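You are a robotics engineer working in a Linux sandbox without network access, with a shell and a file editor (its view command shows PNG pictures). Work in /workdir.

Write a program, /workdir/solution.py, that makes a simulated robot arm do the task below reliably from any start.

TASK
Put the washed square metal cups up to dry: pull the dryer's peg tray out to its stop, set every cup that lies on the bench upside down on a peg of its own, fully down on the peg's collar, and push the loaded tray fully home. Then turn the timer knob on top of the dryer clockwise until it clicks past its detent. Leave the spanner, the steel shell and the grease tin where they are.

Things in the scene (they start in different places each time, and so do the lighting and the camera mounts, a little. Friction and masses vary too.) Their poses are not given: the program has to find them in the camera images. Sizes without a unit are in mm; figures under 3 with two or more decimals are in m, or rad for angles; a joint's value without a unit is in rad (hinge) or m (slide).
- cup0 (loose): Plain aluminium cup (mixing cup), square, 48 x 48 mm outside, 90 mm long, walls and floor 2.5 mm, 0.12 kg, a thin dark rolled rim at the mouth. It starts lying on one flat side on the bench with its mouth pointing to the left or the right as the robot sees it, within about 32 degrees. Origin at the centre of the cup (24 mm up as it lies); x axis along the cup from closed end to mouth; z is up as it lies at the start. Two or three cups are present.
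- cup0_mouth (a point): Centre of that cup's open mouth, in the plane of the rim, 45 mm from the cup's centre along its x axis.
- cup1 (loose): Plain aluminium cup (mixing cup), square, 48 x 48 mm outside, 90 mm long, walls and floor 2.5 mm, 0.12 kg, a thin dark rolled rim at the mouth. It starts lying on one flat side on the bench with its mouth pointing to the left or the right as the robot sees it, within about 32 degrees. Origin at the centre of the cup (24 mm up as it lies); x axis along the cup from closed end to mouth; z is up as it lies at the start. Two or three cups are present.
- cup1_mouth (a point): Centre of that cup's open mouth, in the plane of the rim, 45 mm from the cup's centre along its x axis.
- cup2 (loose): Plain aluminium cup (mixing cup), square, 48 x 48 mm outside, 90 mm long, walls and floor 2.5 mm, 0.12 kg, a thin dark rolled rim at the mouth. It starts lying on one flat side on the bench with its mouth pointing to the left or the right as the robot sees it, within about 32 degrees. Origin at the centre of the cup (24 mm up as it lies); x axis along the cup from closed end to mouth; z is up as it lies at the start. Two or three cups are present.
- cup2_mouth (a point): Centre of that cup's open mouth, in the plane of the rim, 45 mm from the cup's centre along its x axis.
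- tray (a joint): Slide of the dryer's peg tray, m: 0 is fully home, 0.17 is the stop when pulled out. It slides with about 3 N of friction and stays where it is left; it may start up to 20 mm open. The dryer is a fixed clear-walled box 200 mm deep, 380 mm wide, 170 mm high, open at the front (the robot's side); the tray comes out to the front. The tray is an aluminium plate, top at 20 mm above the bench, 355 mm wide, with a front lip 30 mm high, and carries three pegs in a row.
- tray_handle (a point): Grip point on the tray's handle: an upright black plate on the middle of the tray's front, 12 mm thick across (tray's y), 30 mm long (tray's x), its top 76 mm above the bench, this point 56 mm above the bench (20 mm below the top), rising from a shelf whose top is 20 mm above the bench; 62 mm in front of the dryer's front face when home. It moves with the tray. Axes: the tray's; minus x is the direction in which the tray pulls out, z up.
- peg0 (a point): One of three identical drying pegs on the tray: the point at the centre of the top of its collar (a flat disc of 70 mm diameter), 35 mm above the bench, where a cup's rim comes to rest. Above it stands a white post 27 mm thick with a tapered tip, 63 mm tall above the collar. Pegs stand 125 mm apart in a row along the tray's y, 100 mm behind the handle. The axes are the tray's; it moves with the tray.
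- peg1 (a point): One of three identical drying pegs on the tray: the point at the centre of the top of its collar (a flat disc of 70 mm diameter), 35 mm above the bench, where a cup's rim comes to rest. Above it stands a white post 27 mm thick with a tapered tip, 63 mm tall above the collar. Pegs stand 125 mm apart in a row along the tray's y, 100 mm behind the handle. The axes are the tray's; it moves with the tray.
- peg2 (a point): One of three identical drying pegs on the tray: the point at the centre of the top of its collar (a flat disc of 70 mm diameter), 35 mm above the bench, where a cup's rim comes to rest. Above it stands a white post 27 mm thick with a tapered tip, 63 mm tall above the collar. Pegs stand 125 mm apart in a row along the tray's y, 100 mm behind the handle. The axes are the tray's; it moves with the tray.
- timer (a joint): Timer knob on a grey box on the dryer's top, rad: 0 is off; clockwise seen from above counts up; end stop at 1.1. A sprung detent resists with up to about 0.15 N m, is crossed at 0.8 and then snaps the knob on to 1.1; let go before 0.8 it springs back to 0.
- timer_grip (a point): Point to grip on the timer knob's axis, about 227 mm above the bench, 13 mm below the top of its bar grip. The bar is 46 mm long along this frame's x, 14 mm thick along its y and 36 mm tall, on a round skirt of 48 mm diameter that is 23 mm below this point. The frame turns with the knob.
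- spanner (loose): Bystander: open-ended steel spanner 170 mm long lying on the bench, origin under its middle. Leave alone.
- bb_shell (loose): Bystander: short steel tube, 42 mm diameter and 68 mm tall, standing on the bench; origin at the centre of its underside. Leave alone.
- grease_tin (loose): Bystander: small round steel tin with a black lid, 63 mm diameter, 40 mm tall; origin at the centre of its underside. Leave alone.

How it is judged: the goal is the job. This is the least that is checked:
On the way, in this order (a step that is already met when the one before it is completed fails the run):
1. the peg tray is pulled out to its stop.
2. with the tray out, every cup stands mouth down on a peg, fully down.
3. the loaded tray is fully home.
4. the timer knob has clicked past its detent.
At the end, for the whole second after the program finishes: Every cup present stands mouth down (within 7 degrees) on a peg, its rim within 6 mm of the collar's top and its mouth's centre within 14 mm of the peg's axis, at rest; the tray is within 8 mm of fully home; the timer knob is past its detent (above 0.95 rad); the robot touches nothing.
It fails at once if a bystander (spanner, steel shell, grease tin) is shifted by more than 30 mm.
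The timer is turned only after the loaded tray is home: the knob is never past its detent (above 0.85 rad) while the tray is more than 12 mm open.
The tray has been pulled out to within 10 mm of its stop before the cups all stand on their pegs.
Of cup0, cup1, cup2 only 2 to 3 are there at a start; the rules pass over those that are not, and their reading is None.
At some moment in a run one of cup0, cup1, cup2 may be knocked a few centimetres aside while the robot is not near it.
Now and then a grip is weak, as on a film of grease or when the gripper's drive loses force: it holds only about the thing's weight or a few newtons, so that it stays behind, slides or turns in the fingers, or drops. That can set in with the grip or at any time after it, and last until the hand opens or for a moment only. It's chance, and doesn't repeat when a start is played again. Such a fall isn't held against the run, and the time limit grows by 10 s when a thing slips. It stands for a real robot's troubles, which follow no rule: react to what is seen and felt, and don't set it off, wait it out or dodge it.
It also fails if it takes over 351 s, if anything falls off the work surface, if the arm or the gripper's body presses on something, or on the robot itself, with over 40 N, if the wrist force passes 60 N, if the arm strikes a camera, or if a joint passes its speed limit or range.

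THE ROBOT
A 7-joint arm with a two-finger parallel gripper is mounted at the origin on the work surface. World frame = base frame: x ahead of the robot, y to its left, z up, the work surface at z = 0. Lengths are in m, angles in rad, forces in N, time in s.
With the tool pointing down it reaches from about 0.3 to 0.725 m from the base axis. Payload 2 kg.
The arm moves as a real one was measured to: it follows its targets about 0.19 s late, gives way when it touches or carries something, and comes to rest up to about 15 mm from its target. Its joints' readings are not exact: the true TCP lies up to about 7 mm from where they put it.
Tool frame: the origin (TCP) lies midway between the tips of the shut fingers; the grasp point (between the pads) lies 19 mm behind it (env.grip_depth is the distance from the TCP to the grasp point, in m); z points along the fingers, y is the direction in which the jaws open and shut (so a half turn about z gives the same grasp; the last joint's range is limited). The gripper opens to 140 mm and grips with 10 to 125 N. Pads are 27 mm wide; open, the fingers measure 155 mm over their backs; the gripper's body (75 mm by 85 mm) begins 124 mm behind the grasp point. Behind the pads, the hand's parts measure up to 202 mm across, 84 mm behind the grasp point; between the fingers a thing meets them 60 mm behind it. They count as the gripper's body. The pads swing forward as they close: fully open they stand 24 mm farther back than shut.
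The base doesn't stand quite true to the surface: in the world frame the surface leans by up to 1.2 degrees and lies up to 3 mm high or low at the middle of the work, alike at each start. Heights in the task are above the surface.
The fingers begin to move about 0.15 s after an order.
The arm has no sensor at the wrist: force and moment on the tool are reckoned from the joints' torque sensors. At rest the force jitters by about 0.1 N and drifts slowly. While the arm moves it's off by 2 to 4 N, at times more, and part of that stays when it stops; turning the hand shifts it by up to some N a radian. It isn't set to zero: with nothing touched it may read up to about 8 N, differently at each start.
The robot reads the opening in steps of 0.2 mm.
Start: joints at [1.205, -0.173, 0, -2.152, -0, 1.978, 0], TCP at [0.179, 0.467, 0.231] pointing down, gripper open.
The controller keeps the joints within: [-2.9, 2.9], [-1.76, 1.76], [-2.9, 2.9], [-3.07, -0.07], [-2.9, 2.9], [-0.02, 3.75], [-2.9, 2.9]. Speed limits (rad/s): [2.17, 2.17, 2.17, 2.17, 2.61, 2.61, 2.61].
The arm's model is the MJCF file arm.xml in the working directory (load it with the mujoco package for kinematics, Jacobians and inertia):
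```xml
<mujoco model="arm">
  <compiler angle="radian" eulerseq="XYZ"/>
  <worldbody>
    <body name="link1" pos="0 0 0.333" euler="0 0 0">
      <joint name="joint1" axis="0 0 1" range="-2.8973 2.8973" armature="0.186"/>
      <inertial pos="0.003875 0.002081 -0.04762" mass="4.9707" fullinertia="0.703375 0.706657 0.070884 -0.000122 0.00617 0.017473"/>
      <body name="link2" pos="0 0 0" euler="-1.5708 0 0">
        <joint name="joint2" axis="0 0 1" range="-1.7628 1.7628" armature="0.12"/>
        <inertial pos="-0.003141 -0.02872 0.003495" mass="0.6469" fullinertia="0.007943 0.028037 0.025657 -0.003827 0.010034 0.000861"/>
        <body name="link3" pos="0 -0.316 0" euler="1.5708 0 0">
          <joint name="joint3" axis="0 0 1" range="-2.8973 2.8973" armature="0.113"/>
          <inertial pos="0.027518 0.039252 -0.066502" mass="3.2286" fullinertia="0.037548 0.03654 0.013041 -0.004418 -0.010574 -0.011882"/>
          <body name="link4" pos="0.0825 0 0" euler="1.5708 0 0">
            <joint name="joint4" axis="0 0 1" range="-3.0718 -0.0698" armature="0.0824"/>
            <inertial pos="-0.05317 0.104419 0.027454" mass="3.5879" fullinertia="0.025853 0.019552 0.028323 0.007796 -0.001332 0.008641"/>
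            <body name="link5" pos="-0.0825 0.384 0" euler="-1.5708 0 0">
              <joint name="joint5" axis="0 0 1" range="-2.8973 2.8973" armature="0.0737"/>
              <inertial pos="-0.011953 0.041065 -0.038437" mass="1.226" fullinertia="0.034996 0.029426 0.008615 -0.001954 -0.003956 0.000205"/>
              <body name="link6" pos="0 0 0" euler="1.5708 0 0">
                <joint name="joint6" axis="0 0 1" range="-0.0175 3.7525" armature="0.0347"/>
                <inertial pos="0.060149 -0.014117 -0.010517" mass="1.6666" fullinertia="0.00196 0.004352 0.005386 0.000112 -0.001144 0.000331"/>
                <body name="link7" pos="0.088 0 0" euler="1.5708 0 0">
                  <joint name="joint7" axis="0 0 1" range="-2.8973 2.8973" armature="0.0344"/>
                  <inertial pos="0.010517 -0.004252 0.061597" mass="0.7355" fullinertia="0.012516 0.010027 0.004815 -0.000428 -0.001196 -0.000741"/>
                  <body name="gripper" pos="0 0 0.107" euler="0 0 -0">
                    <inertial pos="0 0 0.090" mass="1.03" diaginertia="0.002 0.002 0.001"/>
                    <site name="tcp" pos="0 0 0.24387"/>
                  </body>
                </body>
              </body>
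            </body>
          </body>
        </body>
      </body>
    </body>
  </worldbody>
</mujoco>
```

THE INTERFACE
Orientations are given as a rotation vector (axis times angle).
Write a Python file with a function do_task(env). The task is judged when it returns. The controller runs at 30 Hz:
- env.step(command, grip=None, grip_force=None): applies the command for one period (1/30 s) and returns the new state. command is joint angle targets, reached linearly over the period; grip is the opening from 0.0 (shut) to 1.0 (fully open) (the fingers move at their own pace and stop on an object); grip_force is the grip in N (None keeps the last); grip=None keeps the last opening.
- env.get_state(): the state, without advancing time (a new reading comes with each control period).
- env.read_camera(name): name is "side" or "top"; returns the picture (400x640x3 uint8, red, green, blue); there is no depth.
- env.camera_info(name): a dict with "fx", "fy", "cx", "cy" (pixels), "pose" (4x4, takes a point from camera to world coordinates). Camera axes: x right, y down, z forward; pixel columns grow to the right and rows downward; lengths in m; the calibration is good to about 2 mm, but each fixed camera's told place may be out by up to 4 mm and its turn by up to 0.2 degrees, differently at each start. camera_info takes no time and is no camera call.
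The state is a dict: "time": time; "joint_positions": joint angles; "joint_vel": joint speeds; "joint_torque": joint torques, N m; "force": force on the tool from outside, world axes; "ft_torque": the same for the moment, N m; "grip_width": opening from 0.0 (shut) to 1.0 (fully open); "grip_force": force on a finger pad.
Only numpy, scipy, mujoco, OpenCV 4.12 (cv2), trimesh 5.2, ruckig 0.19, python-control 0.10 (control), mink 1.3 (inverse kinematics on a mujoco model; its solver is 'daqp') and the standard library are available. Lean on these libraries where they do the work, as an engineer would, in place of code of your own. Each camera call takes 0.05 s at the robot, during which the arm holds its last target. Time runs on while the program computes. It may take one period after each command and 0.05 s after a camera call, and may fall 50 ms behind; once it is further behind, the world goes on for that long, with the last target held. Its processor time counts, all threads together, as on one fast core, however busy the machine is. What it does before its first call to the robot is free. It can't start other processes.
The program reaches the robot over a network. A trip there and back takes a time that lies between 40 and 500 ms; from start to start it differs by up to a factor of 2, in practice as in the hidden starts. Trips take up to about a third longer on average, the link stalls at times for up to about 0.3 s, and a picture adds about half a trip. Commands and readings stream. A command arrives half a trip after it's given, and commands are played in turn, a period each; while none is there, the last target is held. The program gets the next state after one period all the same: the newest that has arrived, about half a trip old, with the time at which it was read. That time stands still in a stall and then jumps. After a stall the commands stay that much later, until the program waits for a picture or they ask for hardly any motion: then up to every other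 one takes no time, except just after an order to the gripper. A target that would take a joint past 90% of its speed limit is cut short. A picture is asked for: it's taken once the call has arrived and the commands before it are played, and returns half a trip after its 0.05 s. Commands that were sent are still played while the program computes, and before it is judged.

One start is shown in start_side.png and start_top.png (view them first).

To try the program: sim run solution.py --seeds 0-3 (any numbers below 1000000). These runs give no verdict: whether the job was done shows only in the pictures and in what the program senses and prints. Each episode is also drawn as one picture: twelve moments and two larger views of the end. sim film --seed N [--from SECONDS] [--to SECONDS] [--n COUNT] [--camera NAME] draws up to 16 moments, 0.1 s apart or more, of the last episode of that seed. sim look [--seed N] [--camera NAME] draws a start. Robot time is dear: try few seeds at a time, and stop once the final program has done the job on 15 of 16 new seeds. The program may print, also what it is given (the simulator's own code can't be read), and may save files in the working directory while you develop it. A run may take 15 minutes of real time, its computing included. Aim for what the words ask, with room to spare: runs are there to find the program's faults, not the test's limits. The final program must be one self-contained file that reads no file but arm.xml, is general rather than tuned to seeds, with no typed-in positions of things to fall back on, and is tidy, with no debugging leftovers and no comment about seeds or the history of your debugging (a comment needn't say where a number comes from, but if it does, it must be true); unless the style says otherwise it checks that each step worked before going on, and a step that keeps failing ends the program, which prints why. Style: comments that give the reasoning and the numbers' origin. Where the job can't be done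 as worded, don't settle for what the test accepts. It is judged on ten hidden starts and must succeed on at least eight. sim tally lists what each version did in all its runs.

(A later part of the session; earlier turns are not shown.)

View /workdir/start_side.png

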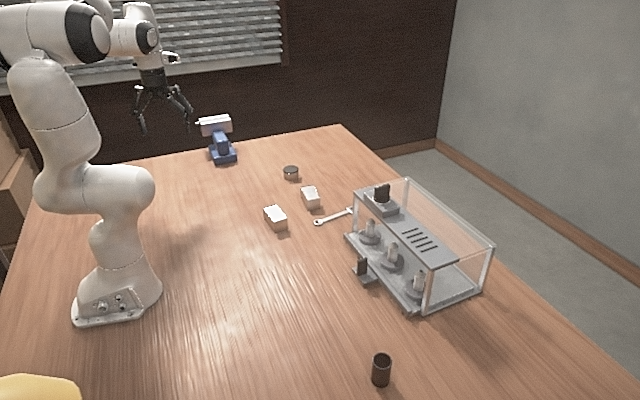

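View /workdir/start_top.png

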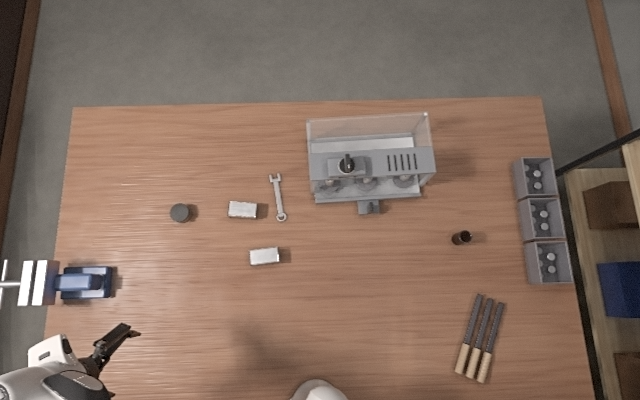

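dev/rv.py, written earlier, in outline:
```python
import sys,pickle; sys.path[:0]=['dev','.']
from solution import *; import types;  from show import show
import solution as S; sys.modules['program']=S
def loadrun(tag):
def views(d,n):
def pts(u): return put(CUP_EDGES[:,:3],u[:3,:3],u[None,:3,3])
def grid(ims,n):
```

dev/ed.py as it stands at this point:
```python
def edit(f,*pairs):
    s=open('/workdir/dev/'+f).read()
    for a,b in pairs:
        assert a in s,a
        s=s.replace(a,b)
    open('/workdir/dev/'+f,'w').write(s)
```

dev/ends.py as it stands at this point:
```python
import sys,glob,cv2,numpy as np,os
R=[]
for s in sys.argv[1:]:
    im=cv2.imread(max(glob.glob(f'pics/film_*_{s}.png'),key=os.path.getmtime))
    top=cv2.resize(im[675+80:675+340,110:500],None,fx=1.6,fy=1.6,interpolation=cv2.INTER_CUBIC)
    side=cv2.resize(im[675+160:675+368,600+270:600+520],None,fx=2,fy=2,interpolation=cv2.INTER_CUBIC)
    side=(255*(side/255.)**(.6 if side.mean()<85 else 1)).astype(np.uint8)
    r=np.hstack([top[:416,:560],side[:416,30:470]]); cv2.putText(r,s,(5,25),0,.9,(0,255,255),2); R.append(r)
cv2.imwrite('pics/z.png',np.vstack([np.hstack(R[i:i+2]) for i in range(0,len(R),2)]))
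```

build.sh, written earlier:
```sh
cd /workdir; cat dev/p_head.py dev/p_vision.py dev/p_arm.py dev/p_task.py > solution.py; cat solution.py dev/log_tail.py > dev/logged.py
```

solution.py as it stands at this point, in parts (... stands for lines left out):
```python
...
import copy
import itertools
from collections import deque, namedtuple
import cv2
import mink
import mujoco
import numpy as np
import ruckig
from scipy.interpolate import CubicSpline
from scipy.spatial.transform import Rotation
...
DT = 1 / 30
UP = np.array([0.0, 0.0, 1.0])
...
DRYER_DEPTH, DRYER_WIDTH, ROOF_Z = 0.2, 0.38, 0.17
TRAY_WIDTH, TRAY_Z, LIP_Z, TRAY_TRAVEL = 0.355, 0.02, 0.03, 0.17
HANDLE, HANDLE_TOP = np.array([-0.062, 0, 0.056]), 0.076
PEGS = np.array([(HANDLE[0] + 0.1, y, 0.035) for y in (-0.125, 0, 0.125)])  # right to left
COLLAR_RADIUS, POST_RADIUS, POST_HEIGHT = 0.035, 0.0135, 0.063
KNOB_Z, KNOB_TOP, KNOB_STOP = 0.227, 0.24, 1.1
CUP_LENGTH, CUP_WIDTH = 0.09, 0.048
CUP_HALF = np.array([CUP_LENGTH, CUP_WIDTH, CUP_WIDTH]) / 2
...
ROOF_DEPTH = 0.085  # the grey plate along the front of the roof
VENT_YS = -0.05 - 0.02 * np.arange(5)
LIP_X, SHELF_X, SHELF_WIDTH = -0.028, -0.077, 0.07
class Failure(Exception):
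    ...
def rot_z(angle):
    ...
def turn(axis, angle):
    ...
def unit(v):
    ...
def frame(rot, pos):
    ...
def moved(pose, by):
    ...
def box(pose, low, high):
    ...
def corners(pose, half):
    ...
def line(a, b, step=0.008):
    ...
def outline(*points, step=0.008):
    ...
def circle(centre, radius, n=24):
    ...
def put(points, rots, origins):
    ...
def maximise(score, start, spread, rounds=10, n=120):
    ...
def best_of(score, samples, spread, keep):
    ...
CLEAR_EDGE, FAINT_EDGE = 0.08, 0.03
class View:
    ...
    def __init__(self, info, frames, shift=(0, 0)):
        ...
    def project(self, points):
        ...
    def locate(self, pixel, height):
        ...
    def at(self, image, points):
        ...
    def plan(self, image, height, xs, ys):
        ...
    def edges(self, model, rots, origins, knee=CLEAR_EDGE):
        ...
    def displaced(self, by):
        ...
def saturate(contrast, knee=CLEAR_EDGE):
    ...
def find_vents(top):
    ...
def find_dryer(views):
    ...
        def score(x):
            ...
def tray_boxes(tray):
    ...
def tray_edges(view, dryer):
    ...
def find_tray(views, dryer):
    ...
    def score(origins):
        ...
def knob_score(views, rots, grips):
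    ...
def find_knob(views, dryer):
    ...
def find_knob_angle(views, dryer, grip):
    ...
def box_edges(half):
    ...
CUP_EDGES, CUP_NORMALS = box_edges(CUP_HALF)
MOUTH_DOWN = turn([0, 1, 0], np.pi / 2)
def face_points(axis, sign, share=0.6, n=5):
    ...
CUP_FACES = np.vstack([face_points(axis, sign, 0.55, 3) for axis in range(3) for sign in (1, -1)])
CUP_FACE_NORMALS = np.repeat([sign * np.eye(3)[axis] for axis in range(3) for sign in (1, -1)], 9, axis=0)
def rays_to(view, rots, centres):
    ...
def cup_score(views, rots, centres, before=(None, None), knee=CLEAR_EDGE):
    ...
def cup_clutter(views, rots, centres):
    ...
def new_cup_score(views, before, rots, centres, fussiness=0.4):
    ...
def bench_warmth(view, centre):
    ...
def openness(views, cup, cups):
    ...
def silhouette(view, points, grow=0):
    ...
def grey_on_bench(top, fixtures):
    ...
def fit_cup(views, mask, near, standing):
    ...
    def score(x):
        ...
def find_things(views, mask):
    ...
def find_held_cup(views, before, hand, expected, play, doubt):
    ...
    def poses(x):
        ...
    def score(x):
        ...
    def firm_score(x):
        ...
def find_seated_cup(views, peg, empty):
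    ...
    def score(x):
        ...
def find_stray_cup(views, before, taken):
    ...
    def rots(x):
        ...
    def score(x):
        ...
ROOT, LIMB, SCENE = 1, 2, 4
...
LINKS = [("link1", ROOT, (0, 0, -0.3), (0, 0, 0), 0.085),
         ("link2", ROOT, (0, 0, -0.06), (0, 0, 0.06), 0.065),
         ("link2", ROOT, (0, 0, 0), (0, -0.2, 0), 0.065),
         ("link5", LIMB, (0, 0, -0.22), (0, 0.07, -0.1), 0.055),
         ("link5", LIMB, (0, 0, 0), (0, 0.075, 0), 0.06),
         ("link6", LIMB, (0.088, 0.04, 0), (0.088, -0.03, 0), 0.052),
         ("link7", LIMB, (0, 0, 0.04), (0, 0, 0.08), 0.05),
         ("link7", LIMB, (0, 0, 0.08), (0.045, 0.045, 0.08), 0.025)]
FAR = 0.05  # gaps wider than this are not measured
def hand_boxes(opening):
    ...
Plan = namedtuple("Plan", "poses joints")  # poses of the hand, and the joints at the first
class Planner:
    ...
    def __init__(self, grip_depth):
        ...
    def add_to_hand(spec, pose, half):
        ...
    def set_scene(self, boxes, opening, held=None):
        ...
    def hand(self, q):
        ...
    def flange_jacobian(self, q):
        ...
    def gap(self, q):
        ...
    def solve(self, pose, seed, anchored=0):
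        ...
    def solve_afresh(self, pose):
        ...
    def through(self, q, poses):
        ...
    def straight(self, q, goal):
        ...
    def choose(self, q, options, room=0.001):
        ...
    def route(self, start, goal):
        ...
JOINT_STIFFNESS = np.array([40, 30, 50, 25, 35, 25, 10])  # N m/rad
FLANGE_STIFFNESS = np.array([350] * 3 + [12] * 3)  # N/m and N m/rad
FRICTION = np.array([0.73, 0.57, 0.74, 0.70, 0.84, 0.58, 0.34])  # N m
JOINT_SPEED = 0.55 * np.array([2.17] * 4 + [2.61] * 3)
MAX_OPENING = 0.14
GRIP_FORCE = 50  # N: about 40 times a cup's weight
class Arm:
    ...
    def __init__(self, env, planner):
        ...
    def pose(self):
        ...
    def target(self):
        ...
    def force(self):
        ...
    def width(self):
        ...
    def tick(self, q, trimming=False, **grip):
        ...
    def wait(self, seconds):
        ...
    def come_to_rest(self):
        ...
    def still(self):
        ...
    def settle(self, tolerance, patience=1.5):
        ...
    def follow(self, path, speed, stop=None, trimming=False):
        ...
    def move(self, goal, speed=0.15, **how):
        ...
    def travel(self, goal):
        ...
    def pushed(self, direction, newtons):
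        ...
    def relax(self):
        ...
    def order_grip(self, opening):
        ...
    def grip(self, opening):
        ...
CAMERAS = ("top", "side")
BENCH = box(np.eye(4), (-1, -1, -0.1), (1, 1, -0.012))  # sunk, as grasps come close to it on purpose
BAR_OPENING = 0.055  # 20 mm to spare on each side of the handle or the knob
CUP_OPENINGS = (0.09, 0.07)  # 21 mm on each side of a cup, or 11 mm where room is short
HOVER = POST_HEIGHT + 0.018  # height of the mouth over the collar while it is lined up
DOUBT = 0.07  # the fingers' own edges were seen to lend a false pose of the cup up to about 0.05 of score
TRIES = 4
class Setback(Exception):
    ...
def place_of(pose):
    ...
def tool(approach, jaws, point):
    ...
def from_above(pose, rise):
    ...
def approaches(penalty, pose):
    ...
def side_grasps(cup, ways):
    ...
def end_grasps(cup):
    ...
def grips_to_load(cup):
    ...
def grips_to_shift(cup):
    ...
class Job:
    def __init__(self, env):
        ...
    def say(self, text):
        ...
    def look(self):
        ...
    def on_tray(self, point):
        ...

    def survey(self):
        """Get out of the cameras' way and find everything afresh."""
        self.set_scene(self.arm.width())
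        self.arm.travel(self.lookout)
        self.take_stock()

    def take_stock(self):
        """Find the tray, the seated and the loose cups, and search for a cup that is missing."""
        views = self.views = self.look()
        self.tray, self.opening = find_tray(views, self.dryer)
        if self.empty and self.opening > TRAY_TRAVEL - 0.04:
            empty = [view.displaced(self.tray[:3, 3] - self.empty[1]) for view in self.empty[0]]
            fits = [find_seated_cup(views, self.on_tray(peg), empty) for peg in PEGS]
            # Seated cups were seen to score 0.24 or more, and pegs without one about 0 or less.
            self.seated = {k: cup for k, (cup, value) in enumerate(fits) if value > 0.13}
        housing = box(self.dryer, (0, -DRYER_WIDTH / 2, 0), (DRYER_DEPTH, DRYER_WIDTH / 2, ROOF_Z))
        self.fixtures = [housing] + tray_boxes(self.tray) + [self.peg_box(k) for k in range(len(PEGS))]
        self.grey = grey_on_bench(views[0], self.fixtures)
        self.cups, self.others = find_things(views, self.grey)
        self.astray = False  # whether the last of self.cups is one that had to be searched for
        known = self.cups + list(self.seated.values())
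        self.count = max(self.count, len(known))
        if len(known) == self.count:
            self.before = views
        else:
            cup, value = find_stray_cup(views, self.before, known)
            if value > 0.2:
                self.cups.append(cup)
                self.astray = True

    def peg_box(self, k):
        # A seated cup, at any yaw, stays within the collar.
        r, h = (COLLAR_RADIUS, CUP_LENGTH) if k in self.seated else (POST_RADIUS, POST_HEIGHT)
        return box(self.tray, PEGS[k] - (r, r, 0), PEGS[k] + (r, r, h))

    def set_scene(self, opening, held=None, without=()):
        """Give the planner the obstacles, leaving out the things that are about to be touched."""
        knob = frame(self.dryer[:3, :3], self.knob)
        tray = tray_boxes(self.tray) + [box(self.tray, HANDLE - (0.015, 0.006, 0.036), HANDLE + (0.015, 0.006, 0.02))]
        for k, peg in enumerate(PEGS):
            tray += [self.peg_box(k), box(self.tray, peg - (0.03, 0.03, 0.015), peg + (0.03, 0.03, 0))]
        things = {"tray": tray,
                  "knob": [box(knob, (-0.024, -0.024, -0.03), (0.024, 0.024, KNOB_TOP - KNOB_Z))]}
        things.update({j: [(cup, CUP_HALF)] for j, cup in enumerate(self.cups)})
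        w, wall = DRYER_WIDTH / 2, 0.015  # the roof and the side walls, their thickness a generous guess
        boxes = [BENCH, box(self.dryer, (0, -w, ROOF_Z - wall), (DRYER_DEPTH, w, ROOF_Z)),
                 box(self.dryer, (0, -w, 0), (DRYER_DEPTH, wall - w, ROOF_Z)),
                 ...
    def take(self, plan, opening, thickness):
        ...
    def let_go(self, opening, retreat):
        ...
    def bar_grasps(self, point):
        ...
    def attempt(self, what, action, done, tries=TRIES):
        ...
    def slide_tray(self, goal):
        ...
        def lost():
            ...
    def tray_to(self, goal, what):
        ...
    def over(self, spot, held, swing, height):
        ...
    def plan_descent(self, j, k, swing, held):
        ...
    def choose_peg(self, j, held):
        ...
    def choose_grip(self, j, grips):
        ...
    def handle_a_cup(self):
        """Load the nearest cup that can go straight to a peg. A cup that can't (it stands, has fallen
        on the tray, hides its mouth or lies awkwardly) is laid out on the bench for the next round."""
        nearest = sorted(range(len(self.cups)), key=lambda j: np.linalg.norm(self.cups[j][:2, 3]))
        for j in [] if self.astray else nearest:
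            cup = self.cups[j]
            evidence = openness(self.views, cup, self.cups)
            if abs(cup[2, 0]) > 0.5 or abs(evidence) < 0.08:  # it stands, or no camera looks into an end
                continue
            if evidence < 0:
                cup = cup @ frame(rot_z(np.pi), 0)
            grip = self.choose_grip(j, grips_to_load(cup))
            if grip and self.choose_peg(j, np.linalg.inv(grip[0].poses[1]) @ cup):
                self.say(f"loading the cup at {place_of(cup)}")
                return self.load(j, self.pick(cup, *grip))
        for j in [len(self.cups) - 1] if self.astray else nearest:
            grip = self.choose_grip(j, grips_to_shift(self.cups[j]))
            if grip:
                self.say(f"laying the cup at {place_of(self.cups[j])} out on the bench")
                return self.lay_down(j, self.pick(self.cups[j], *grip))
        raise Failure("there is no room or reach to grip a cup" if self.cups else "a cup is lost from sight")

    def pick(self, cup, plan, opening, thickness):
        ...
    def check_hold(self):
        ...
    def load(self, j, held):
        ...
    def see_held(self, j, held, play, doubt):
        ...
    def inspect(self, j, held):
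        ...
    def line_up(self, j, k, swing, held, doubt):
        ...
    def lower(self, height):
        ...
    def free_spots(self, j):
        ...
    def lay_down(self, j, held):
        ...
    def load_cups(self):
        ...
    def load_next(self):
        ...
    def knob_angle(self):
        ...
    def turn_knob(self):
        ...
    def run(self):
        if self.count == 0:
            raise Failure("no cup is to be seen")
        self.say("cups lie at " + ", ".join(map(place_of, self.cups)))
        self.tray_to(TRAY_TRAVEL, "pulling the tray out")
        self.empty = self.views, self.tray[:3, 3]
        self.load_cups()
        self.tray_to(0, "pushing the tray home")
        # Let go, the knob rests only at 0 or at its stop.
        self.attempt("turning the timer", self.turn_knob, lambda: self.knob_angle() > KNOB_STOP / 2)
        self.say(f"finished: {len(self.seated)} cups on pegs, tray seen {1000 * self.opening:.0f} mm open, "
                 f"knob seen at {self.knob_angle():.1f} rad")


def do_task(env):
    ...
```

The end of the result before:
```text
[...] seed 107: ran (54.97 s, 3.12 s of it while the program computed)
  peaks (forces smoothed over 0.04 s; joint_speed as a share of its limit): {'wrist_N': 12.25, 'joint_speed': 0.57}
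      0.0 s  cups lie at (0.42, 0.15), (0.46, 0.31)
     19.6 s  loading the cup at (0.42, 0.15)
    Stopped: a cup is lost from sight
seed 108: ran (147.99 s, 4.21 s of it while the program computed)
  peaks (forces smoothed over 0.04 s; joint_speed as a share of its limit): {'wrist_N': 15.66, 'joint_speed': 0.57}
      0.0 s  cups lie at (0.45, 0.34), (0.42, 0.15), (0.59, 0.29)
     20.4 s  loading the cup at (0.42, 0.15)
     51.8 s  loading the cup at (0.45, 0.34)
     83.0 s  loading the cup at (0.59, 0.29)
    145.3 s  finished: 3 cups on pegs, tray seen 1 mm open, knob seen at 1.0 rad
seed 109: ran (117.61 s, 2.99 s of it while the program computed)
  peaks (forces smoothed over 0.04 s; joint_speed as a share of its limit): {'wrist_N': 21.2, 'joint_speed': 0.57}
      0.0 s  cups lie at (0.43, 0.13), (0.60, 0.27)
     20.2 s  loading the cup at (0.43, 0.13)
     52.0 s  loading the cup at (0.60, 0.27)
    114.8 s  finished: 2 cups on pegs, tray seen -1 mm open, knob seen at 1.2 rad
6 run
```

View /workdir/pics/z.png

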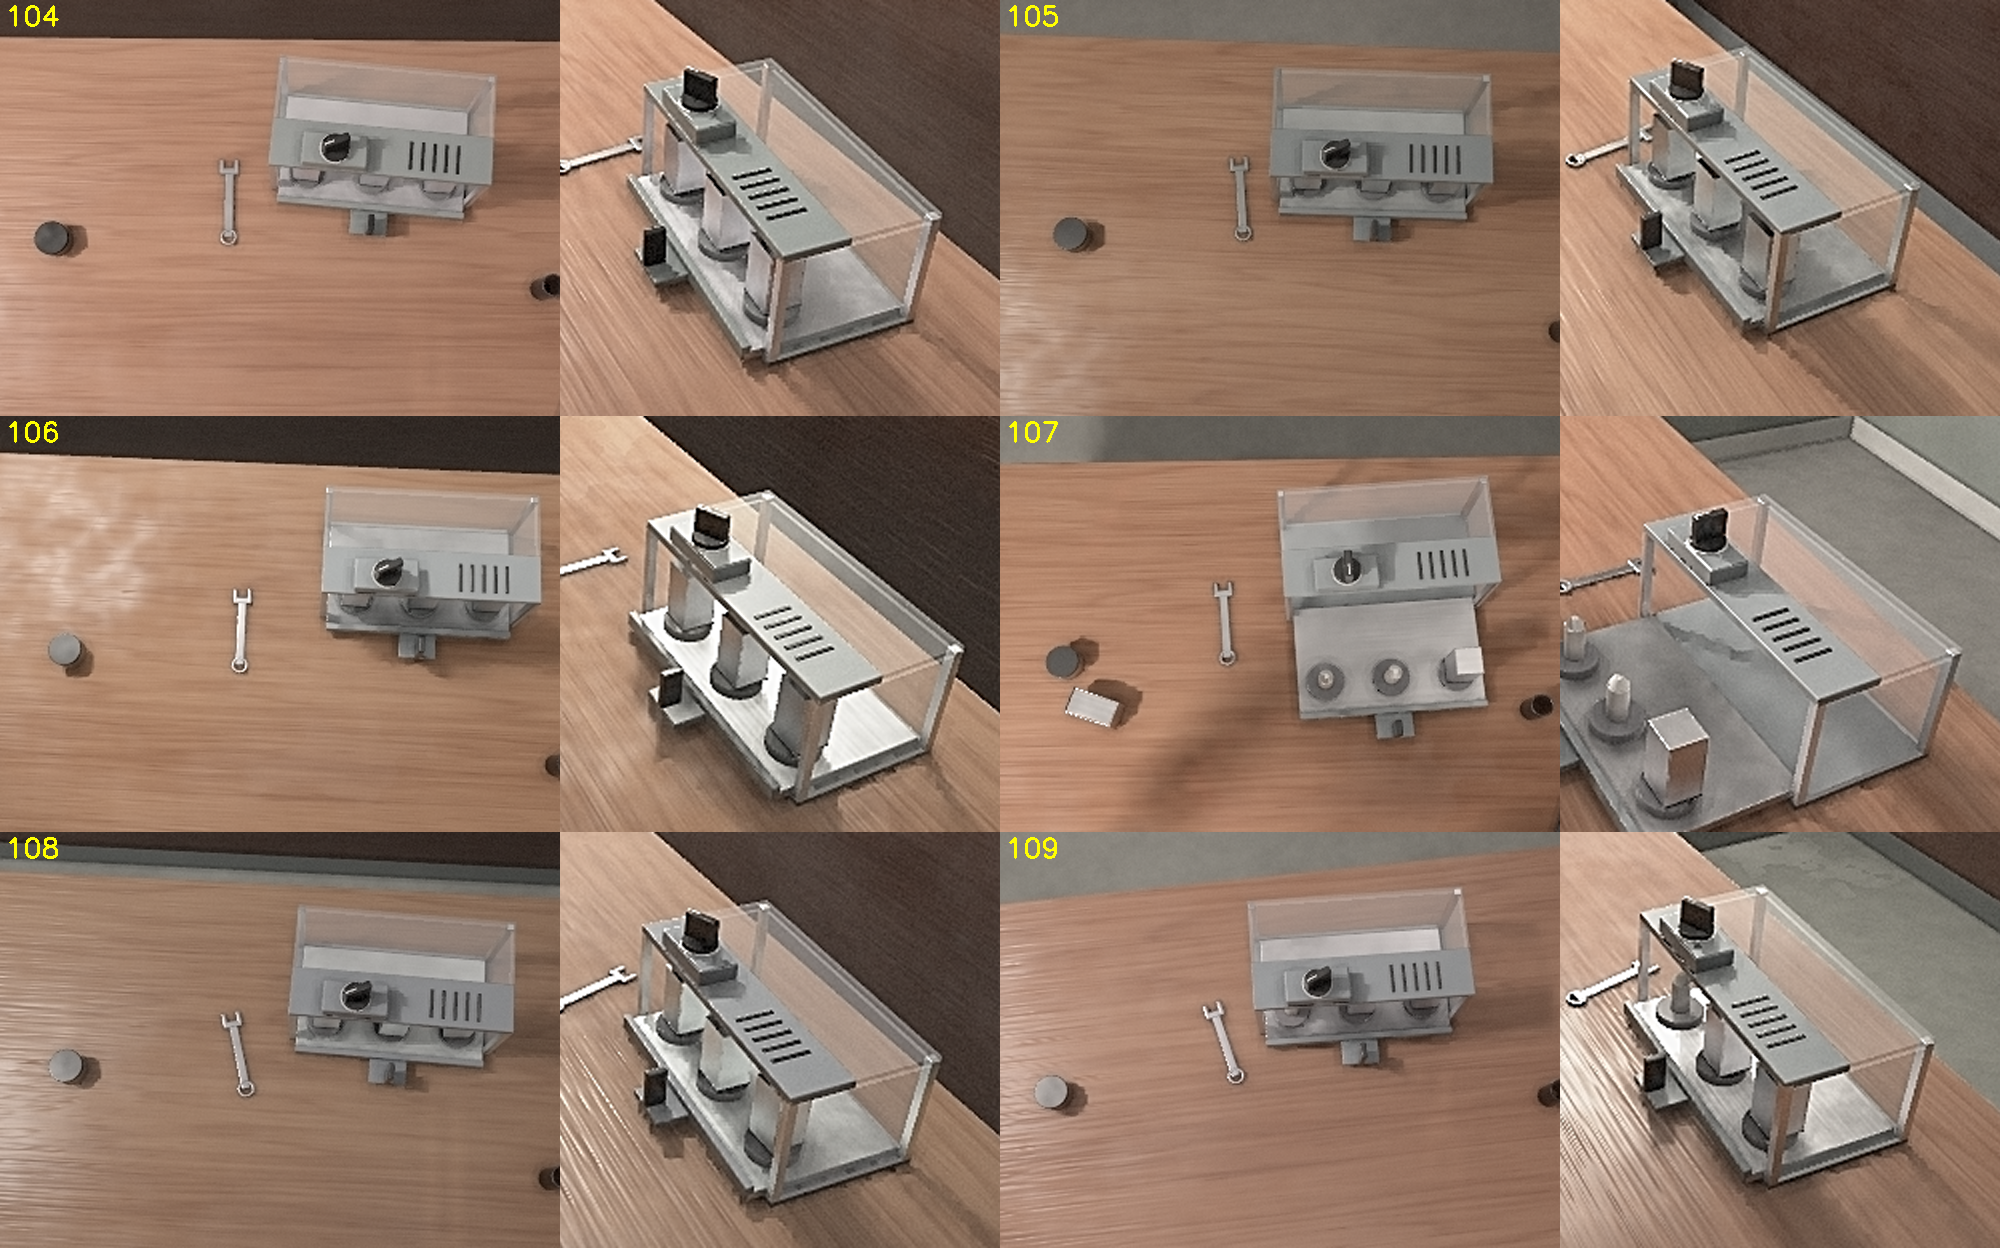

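```bash
cd /workdir; sim run dev/logged.py --seeds 107 | tee /tmp/o; T=$(grep tag /tmp/o | awk '{print $2}'); cat > dev/t11.py <<'E'
import sys,time; sys.path[:0]=['dev','.']
from rv import *
d=loadrun(sys.argv[1]); T=[(n,r) for name,n,a,k,r in d['calls'] if name=='find_tray']
V,fr=views(d,T[2][0]); g=grey_on_bench(V[0],[]); F=[]; o=S.fit_cup
def f(*a): r=o(*a); F.append(r); print(a[2],a[3],r[0][:3,3],r[1],[cup_score([v],r[0][:3,:3],r[0][None,:3,3]) for v in V]); return r
S.fit_cup=f; g[:,290:]=0; find_things(V,g)
print([c[4] for c in d['calls'] if c[0]=='find_stray_cup'])
c=F[0][0]
grid([show(V[0],[np.dstack([g*255]*3)],[],c[:3,3],w=70,h=70,f=5)]+[show(u,f,P,c[:3,3],w=70,h=70,f=5) for u,f in zip(V,fr) for P in([],[pts(c)])],5)
E
python dev/t11.py $T
```

View /workdir/pics/z.png

```text
seed 107: ran (120.07 s, 3.35 s of it while the program computed)
  peaks (forces smoothed over 0.04 s; joint_speed as a share of its limit): {'wrist_N': 14.48, 'joint_speed': 0.55}
  printed:
    tag 87663
      0.0 s  cups lie at (0.46, 0.31), (0.42, 0.15)
     20.3 s  pulling the tray out: done
     20.3 s  loading the cup at (0.42, 0.15)
     51.8 s  cup 1 of 2: done
     51.8 s  loading the cup at (0.48, 0.35)
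     82.5 s  cup 2 of 2: done
    101.3 s  pushing the tray home: done
    117.3 s  turning the timer: done
    117.3 s  finished: 2 cups on pegs, tray seen -0 mm open, knob seen at 1.1 rad
seed 107 drawn, picture: /workdir/pics/film_51_107.png
1 run
[0.483 0.349 0.048] False [0.481 0.346 0.025] 0.5266059371150448 [array([0.586]), array([0.468])]
[0.483 0.349 0.048] True [0.473 0.319 0.044] 0.38282981029046 [array([0.429]), array([0.338])]
[0.569 0.408 0.048] False [0.578 0.392 0.027] 0.08583820759044937 [array([0.327]), array([0.256])]
[0.569 0.408 0.048] True [0.562 0.393 0.045] 0.2389174330872315 [array([0.263]), array([0.228])]
[]
```

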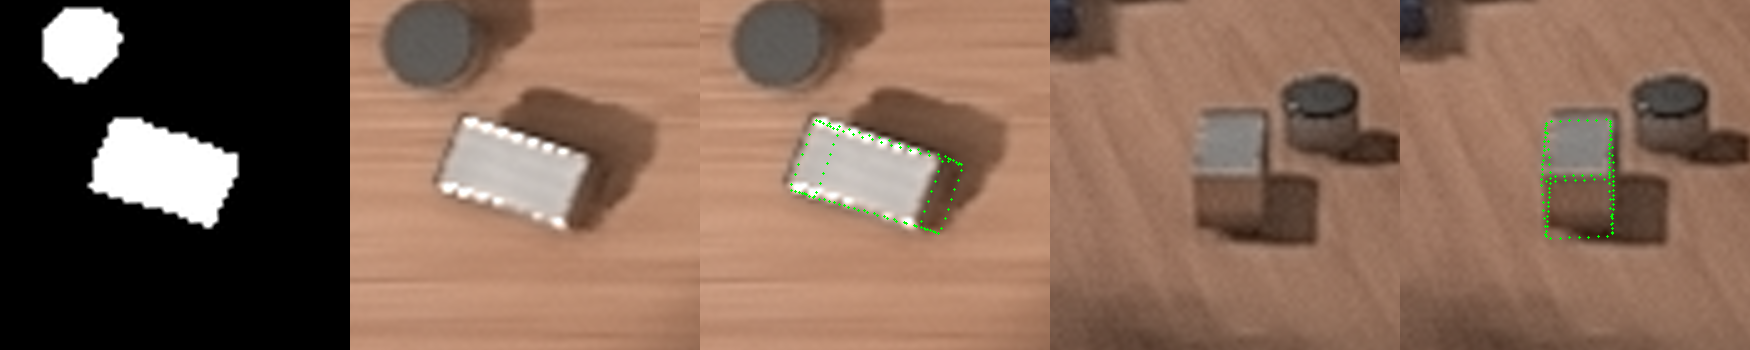

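```bash
cd /workdir; ls -t pics/film_*_107.png; cp $(ls -t pics/film_*_107.png | tail -1) pics/z2.png; cat > dev/t12.py <<'E'
import sys,time; sys.path[:0]=['dev','.']
from rv import *
d=loadrun('87663'); ims=[]
for c,im,s in d['pics'][4:32]:
    if c=='top':
        o=cv2.resize(im[200:290,150:260].copy(),None,fx=2,fy=2); cv2.putText(o,'%.1f'%s['time'],(5,170),0,.6,(255,255,0),2); ims.append(o)
grid(ims,7)
E
python dev/t12.py
```

View /workdir/pics/z.png

View /workdir/pics/z2.png

```text
pics/film_51_107.png
pics/film_50_107.png
```

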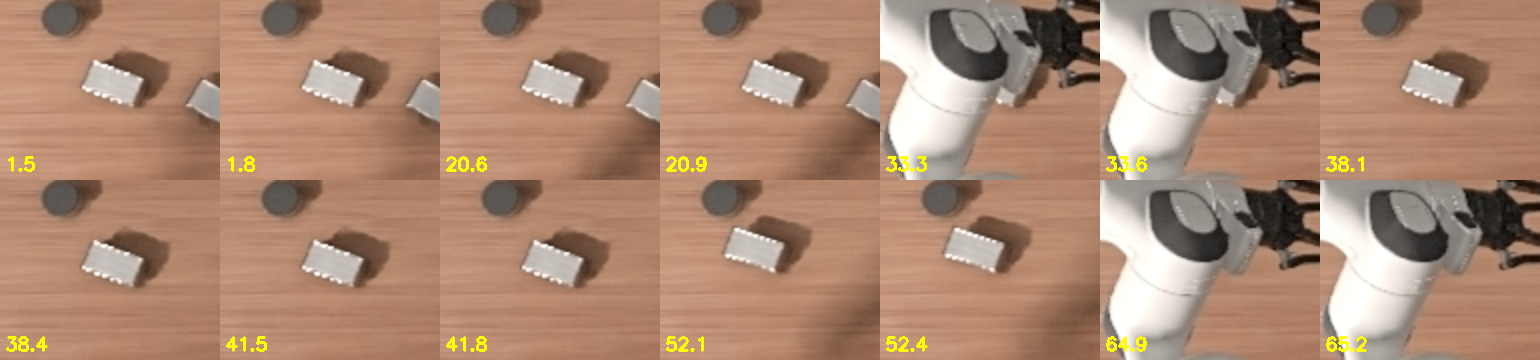

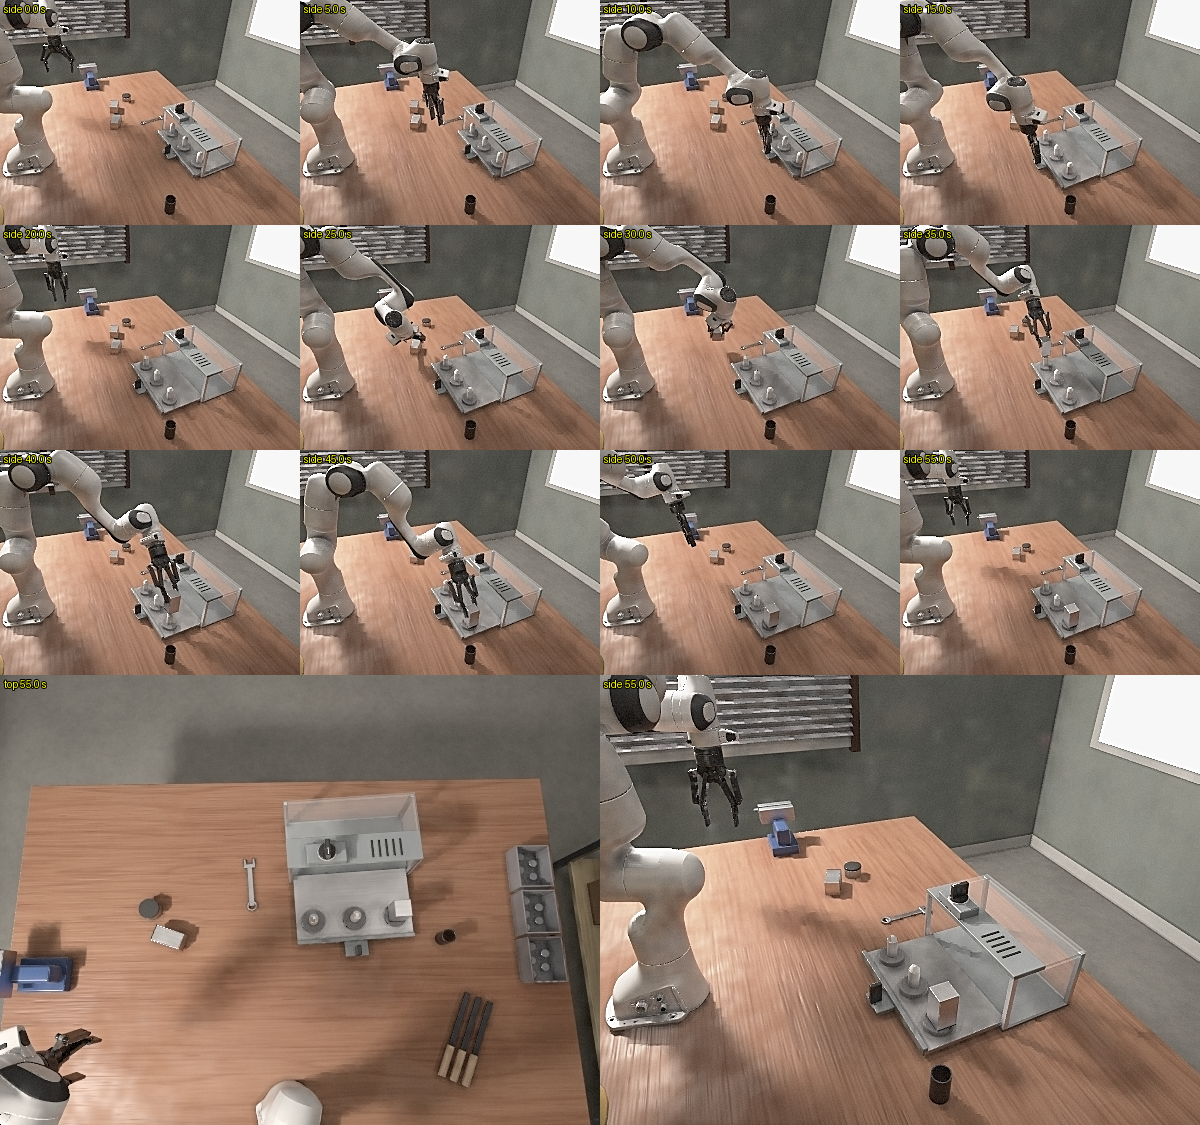

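```bash
cd /workdir; python - <<'E'
import sys,re; sys.path.insert(0,'dev')
from ed import edit
s=open('dev/p_task.py').read()
a=s.index('    def take_stock');b=s.index('    def peg_box')
s=s[:a]+'''    def take_stock(self):
        """Account for every cup, searching for one that is missing."""
        # A cup that moves while the pictures are taken can be missed or seen twice, so a
        # surprising number is believed only when the next look agrees.
        expected = {self.count}
        for _ in range(3):
            known = self.read_scene()
            if len(known) in expected:
                break
            expected.add(len(known))
        self.count = max(self.count, len(known))
        self.astray = False  # whether the last of self.cups is one that had to be searched for
        if len(known) == self.count:
            self.before = self.views
        else:
            cup, value = find_stray_cup(self.views, self.before, known)
            if value > 0.2:
                self.cups.append(cup)
                self.astray = True

    def read_scene(self):
        """Find the tray and the cups on its pegs and on the bench; returns the poses of all these cups."""
        views = self.views = self.look()
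        self.tray, self.opening = find_tray(views, self.dryer)
        if self.empty and self.opening > TRAY_TRAVEL - 0.04:
            empty = [view.displaced(self.tray[:3, 3] - self.empty[1]) for view in self.empty[0]]
            fits = [find_seated_cup(views, self.on_tray(peg), empty) for peg in PEGS]
            # Seated cups were seen to score 0.24 or more, and pegs without one about 0 or less.
            self.seated = {k: cup for k, (cup, value) in enumerate(fits) if value > 0.13}
        housing = box(self.dryer, (0, -DRYER_WIDTH / 2, 0), (DRYER_DEPTH, DRYER_WIDTH / 2, ROOF_Z))
        self.fixtures = [housing] + tray_boxes(self.tray) + [self.peg_box(k) for k in range(len(PEGS))]
        self.grey = grey_on_bench(views[0], self.fixtures)
        self.cups, self.others = find_things(views, self.grey)
        return self.cups + list(self.seated.values())

'''+s[b:]
open('dev/p_task.py','w').write(s)
edit('p_task.py',('raise Failure("there is no room or reach to grip','raise Setback("there is no room or reach to grip'),
("{1000 * self.opening:.0f} mm open","{round(1000 * self.opening)} mm open"))
E
sh dev/build.sh
cat > dev/t13.py <<'E'
# replay a spoiled look: top pictures from before the knock, side pictures from after it
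import sys; sys.path[:0]=['dev','.']
from rv import *
d=loadrun('87663'); T=[n for name,n,a,k,r in d['calls'] if name=='find_tray']; g=lambda n:[p[1] for p in d['pics'][n-4:n]]
a,b=g(T[1]),g(T[2]); seq=g(4)+g(T[0])*2+a
class E:
    grip_depth=.0188
    def get_state(s): return d['log'][0][2]
    def camera_info(s,c): return d['info'][c]
    def read_camera(s,c): return seq.pop(0)
J=Job(E()); J.take_stock(); J.empty=J.views,J.tray[:3,3]
t=b[0].copy(); t[200:280,150:232]=a[0][200:280,150:232]
for bad in([t,t,b[2],b[3]],[t,b[1],b[2],b[3]]):
    seq=bad[:]; n=len(J.read_scene()); seq=bad+b*2; J.take_stock(); print('spoiled look saw',n,'->',J.count,len(J.seated),[place_of(c) for c in J.cups],'looks used',3-len(seq)//4)
E
python dev/t13.py; md5sum solution.py;  sim run solution.py --seeds 200-205 | grep -vE "drawn|printed|: done"; python dev/ends.py 200 201 202 203 204 205
```

View /workdir/pics/z.png

```text
spoiled look saw 1 -> 2 1 ['(0.48, 0.35)'] looks used 2
spoiled look saw 1 -> 2 1 ['(0.48, 0.35)'] looks used 2
ffcd625033eb9da43e16afbf1952d546  solution.py
seed 200: ran (148.29 s, 4.29 s of it while the program computed)
  peaks (forces smoothed over 0.04 s; joint_speed as a share of its limit): {'wrist_N': 17.34, 'joint_speed': 0.57}
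      0.0 s  cups lie at (0.44, 0.33), (0.45, 0.15), (0.63, 0.25)
     21.3 s  loading the cup at (0.44, 0.15)
     49.5 s  loading the cup at (0.44, 0.33)
     68.5 s  the cup seems to have turned in the fingers
     80.2 s  loading the cup at (0.63, 0.25)
    145.6 s  finished: 3 cups on pegs, tray seen -1 mm open, knob seen at 1.0 rad
seed 201: ran (111.86 s, 2.89 s of it while the program computed)
  peaks (forces smoothed over 0.04 s; joint_speed as a share of its limit): {'wrist_N': 19.39, 'joint_speed': 0.57}
      0.0 s  cups lie at (0.47, 0.34), (0.45, 0.14)
     20.6 s  loading the cup at (0.45, 0.14)
     49.9 s  loading the cup at (0.49, 0.30)
    109.6 s  finished: 2 cups on pegs, tray seen 1 mm open, knob seen at 1.0 rad
seed 202: ran (142.2 s, 4.27 s of it while the program computed)
  peaks (forces smoothed over 0.04 s; joint_speed as a share of its limit): {'wrist_N': 16.19, 'joint_speed': 0.6}
      0.0 s  cups lie at (0.47, 0.33), (0.44, 0.16), (0.61, 0.26)
     21.1 s  loading the cup at (0.44, 0.16)
     52.5 s  loading the cup at (0.47, 0.33)
     79.8 s  loading the cup at (0.61, 0.26)
    139.8 s  finished: 3 cups on pegs, tray seen 1 mm open, knob seen at 1.2 rad
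seed 203: ran (134.56 s, 3.95 s of it while the program computed)
  peaks (forces smoothed over 0.04 s; joint_speed as a share of its limit): {'wrist_N': 21.97, 'joint_speed': 0.56}
      0.0 s  cups lie at (0.46, 0.17), (0.46, 0.32), (0.62, 0.24)
     20.0 s  loading the cup at (0.42, 0.16)
     50.1 s  loading the cup at (0.46, 0.32)
     74.8 s  loading the cup at (0.62, 0.24)
    132.2 s  finished: 3 cups on pegs, tray seen 1 mm open, knob seen at 1.1 rad
seed 204: ran (112.97 s, 2.62 s of it while the program computed)
  peaks (forces smoothed over 0.04 s; joint_speed as a share of its limit): {'wrist_N': 15.74, 'joint_speed': 0.56}
      0.0 s  cups lie at (0.60, 0.23), (0.43, 0.13)
     20.6 s  loading the cup at (0.43, 0.13)
     51.0 s  loading the cup at (0.60, 0.23)
    110.6 s  finished: 2 cups on pegs, tray seen 1 mm open, knob seen at 1.1 rad
seed 205: ran (136.8 s, 3.88 s of it while the program computed)
  peaks (forces smoothed over 0.04 s; joint_speed as a share of its limit): {'wrist_N': 23.03, 'joint_speed': 0.55}
      0.0 s  cups lie at (0.43, 0.16), (0.47, 0.37), (0.62, 0.28)
     20.6 s  loading the cup at (0.43, 0.16)
     50.8 s  loading the cup at (0.47, 0.36)
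     76.4 s  loading the cup at (0.66, 0.25)
    134.5 s  finished: 3 cups on pegs, tray seen 1 mm open, knob seen at 1.1 rad
6 run
```

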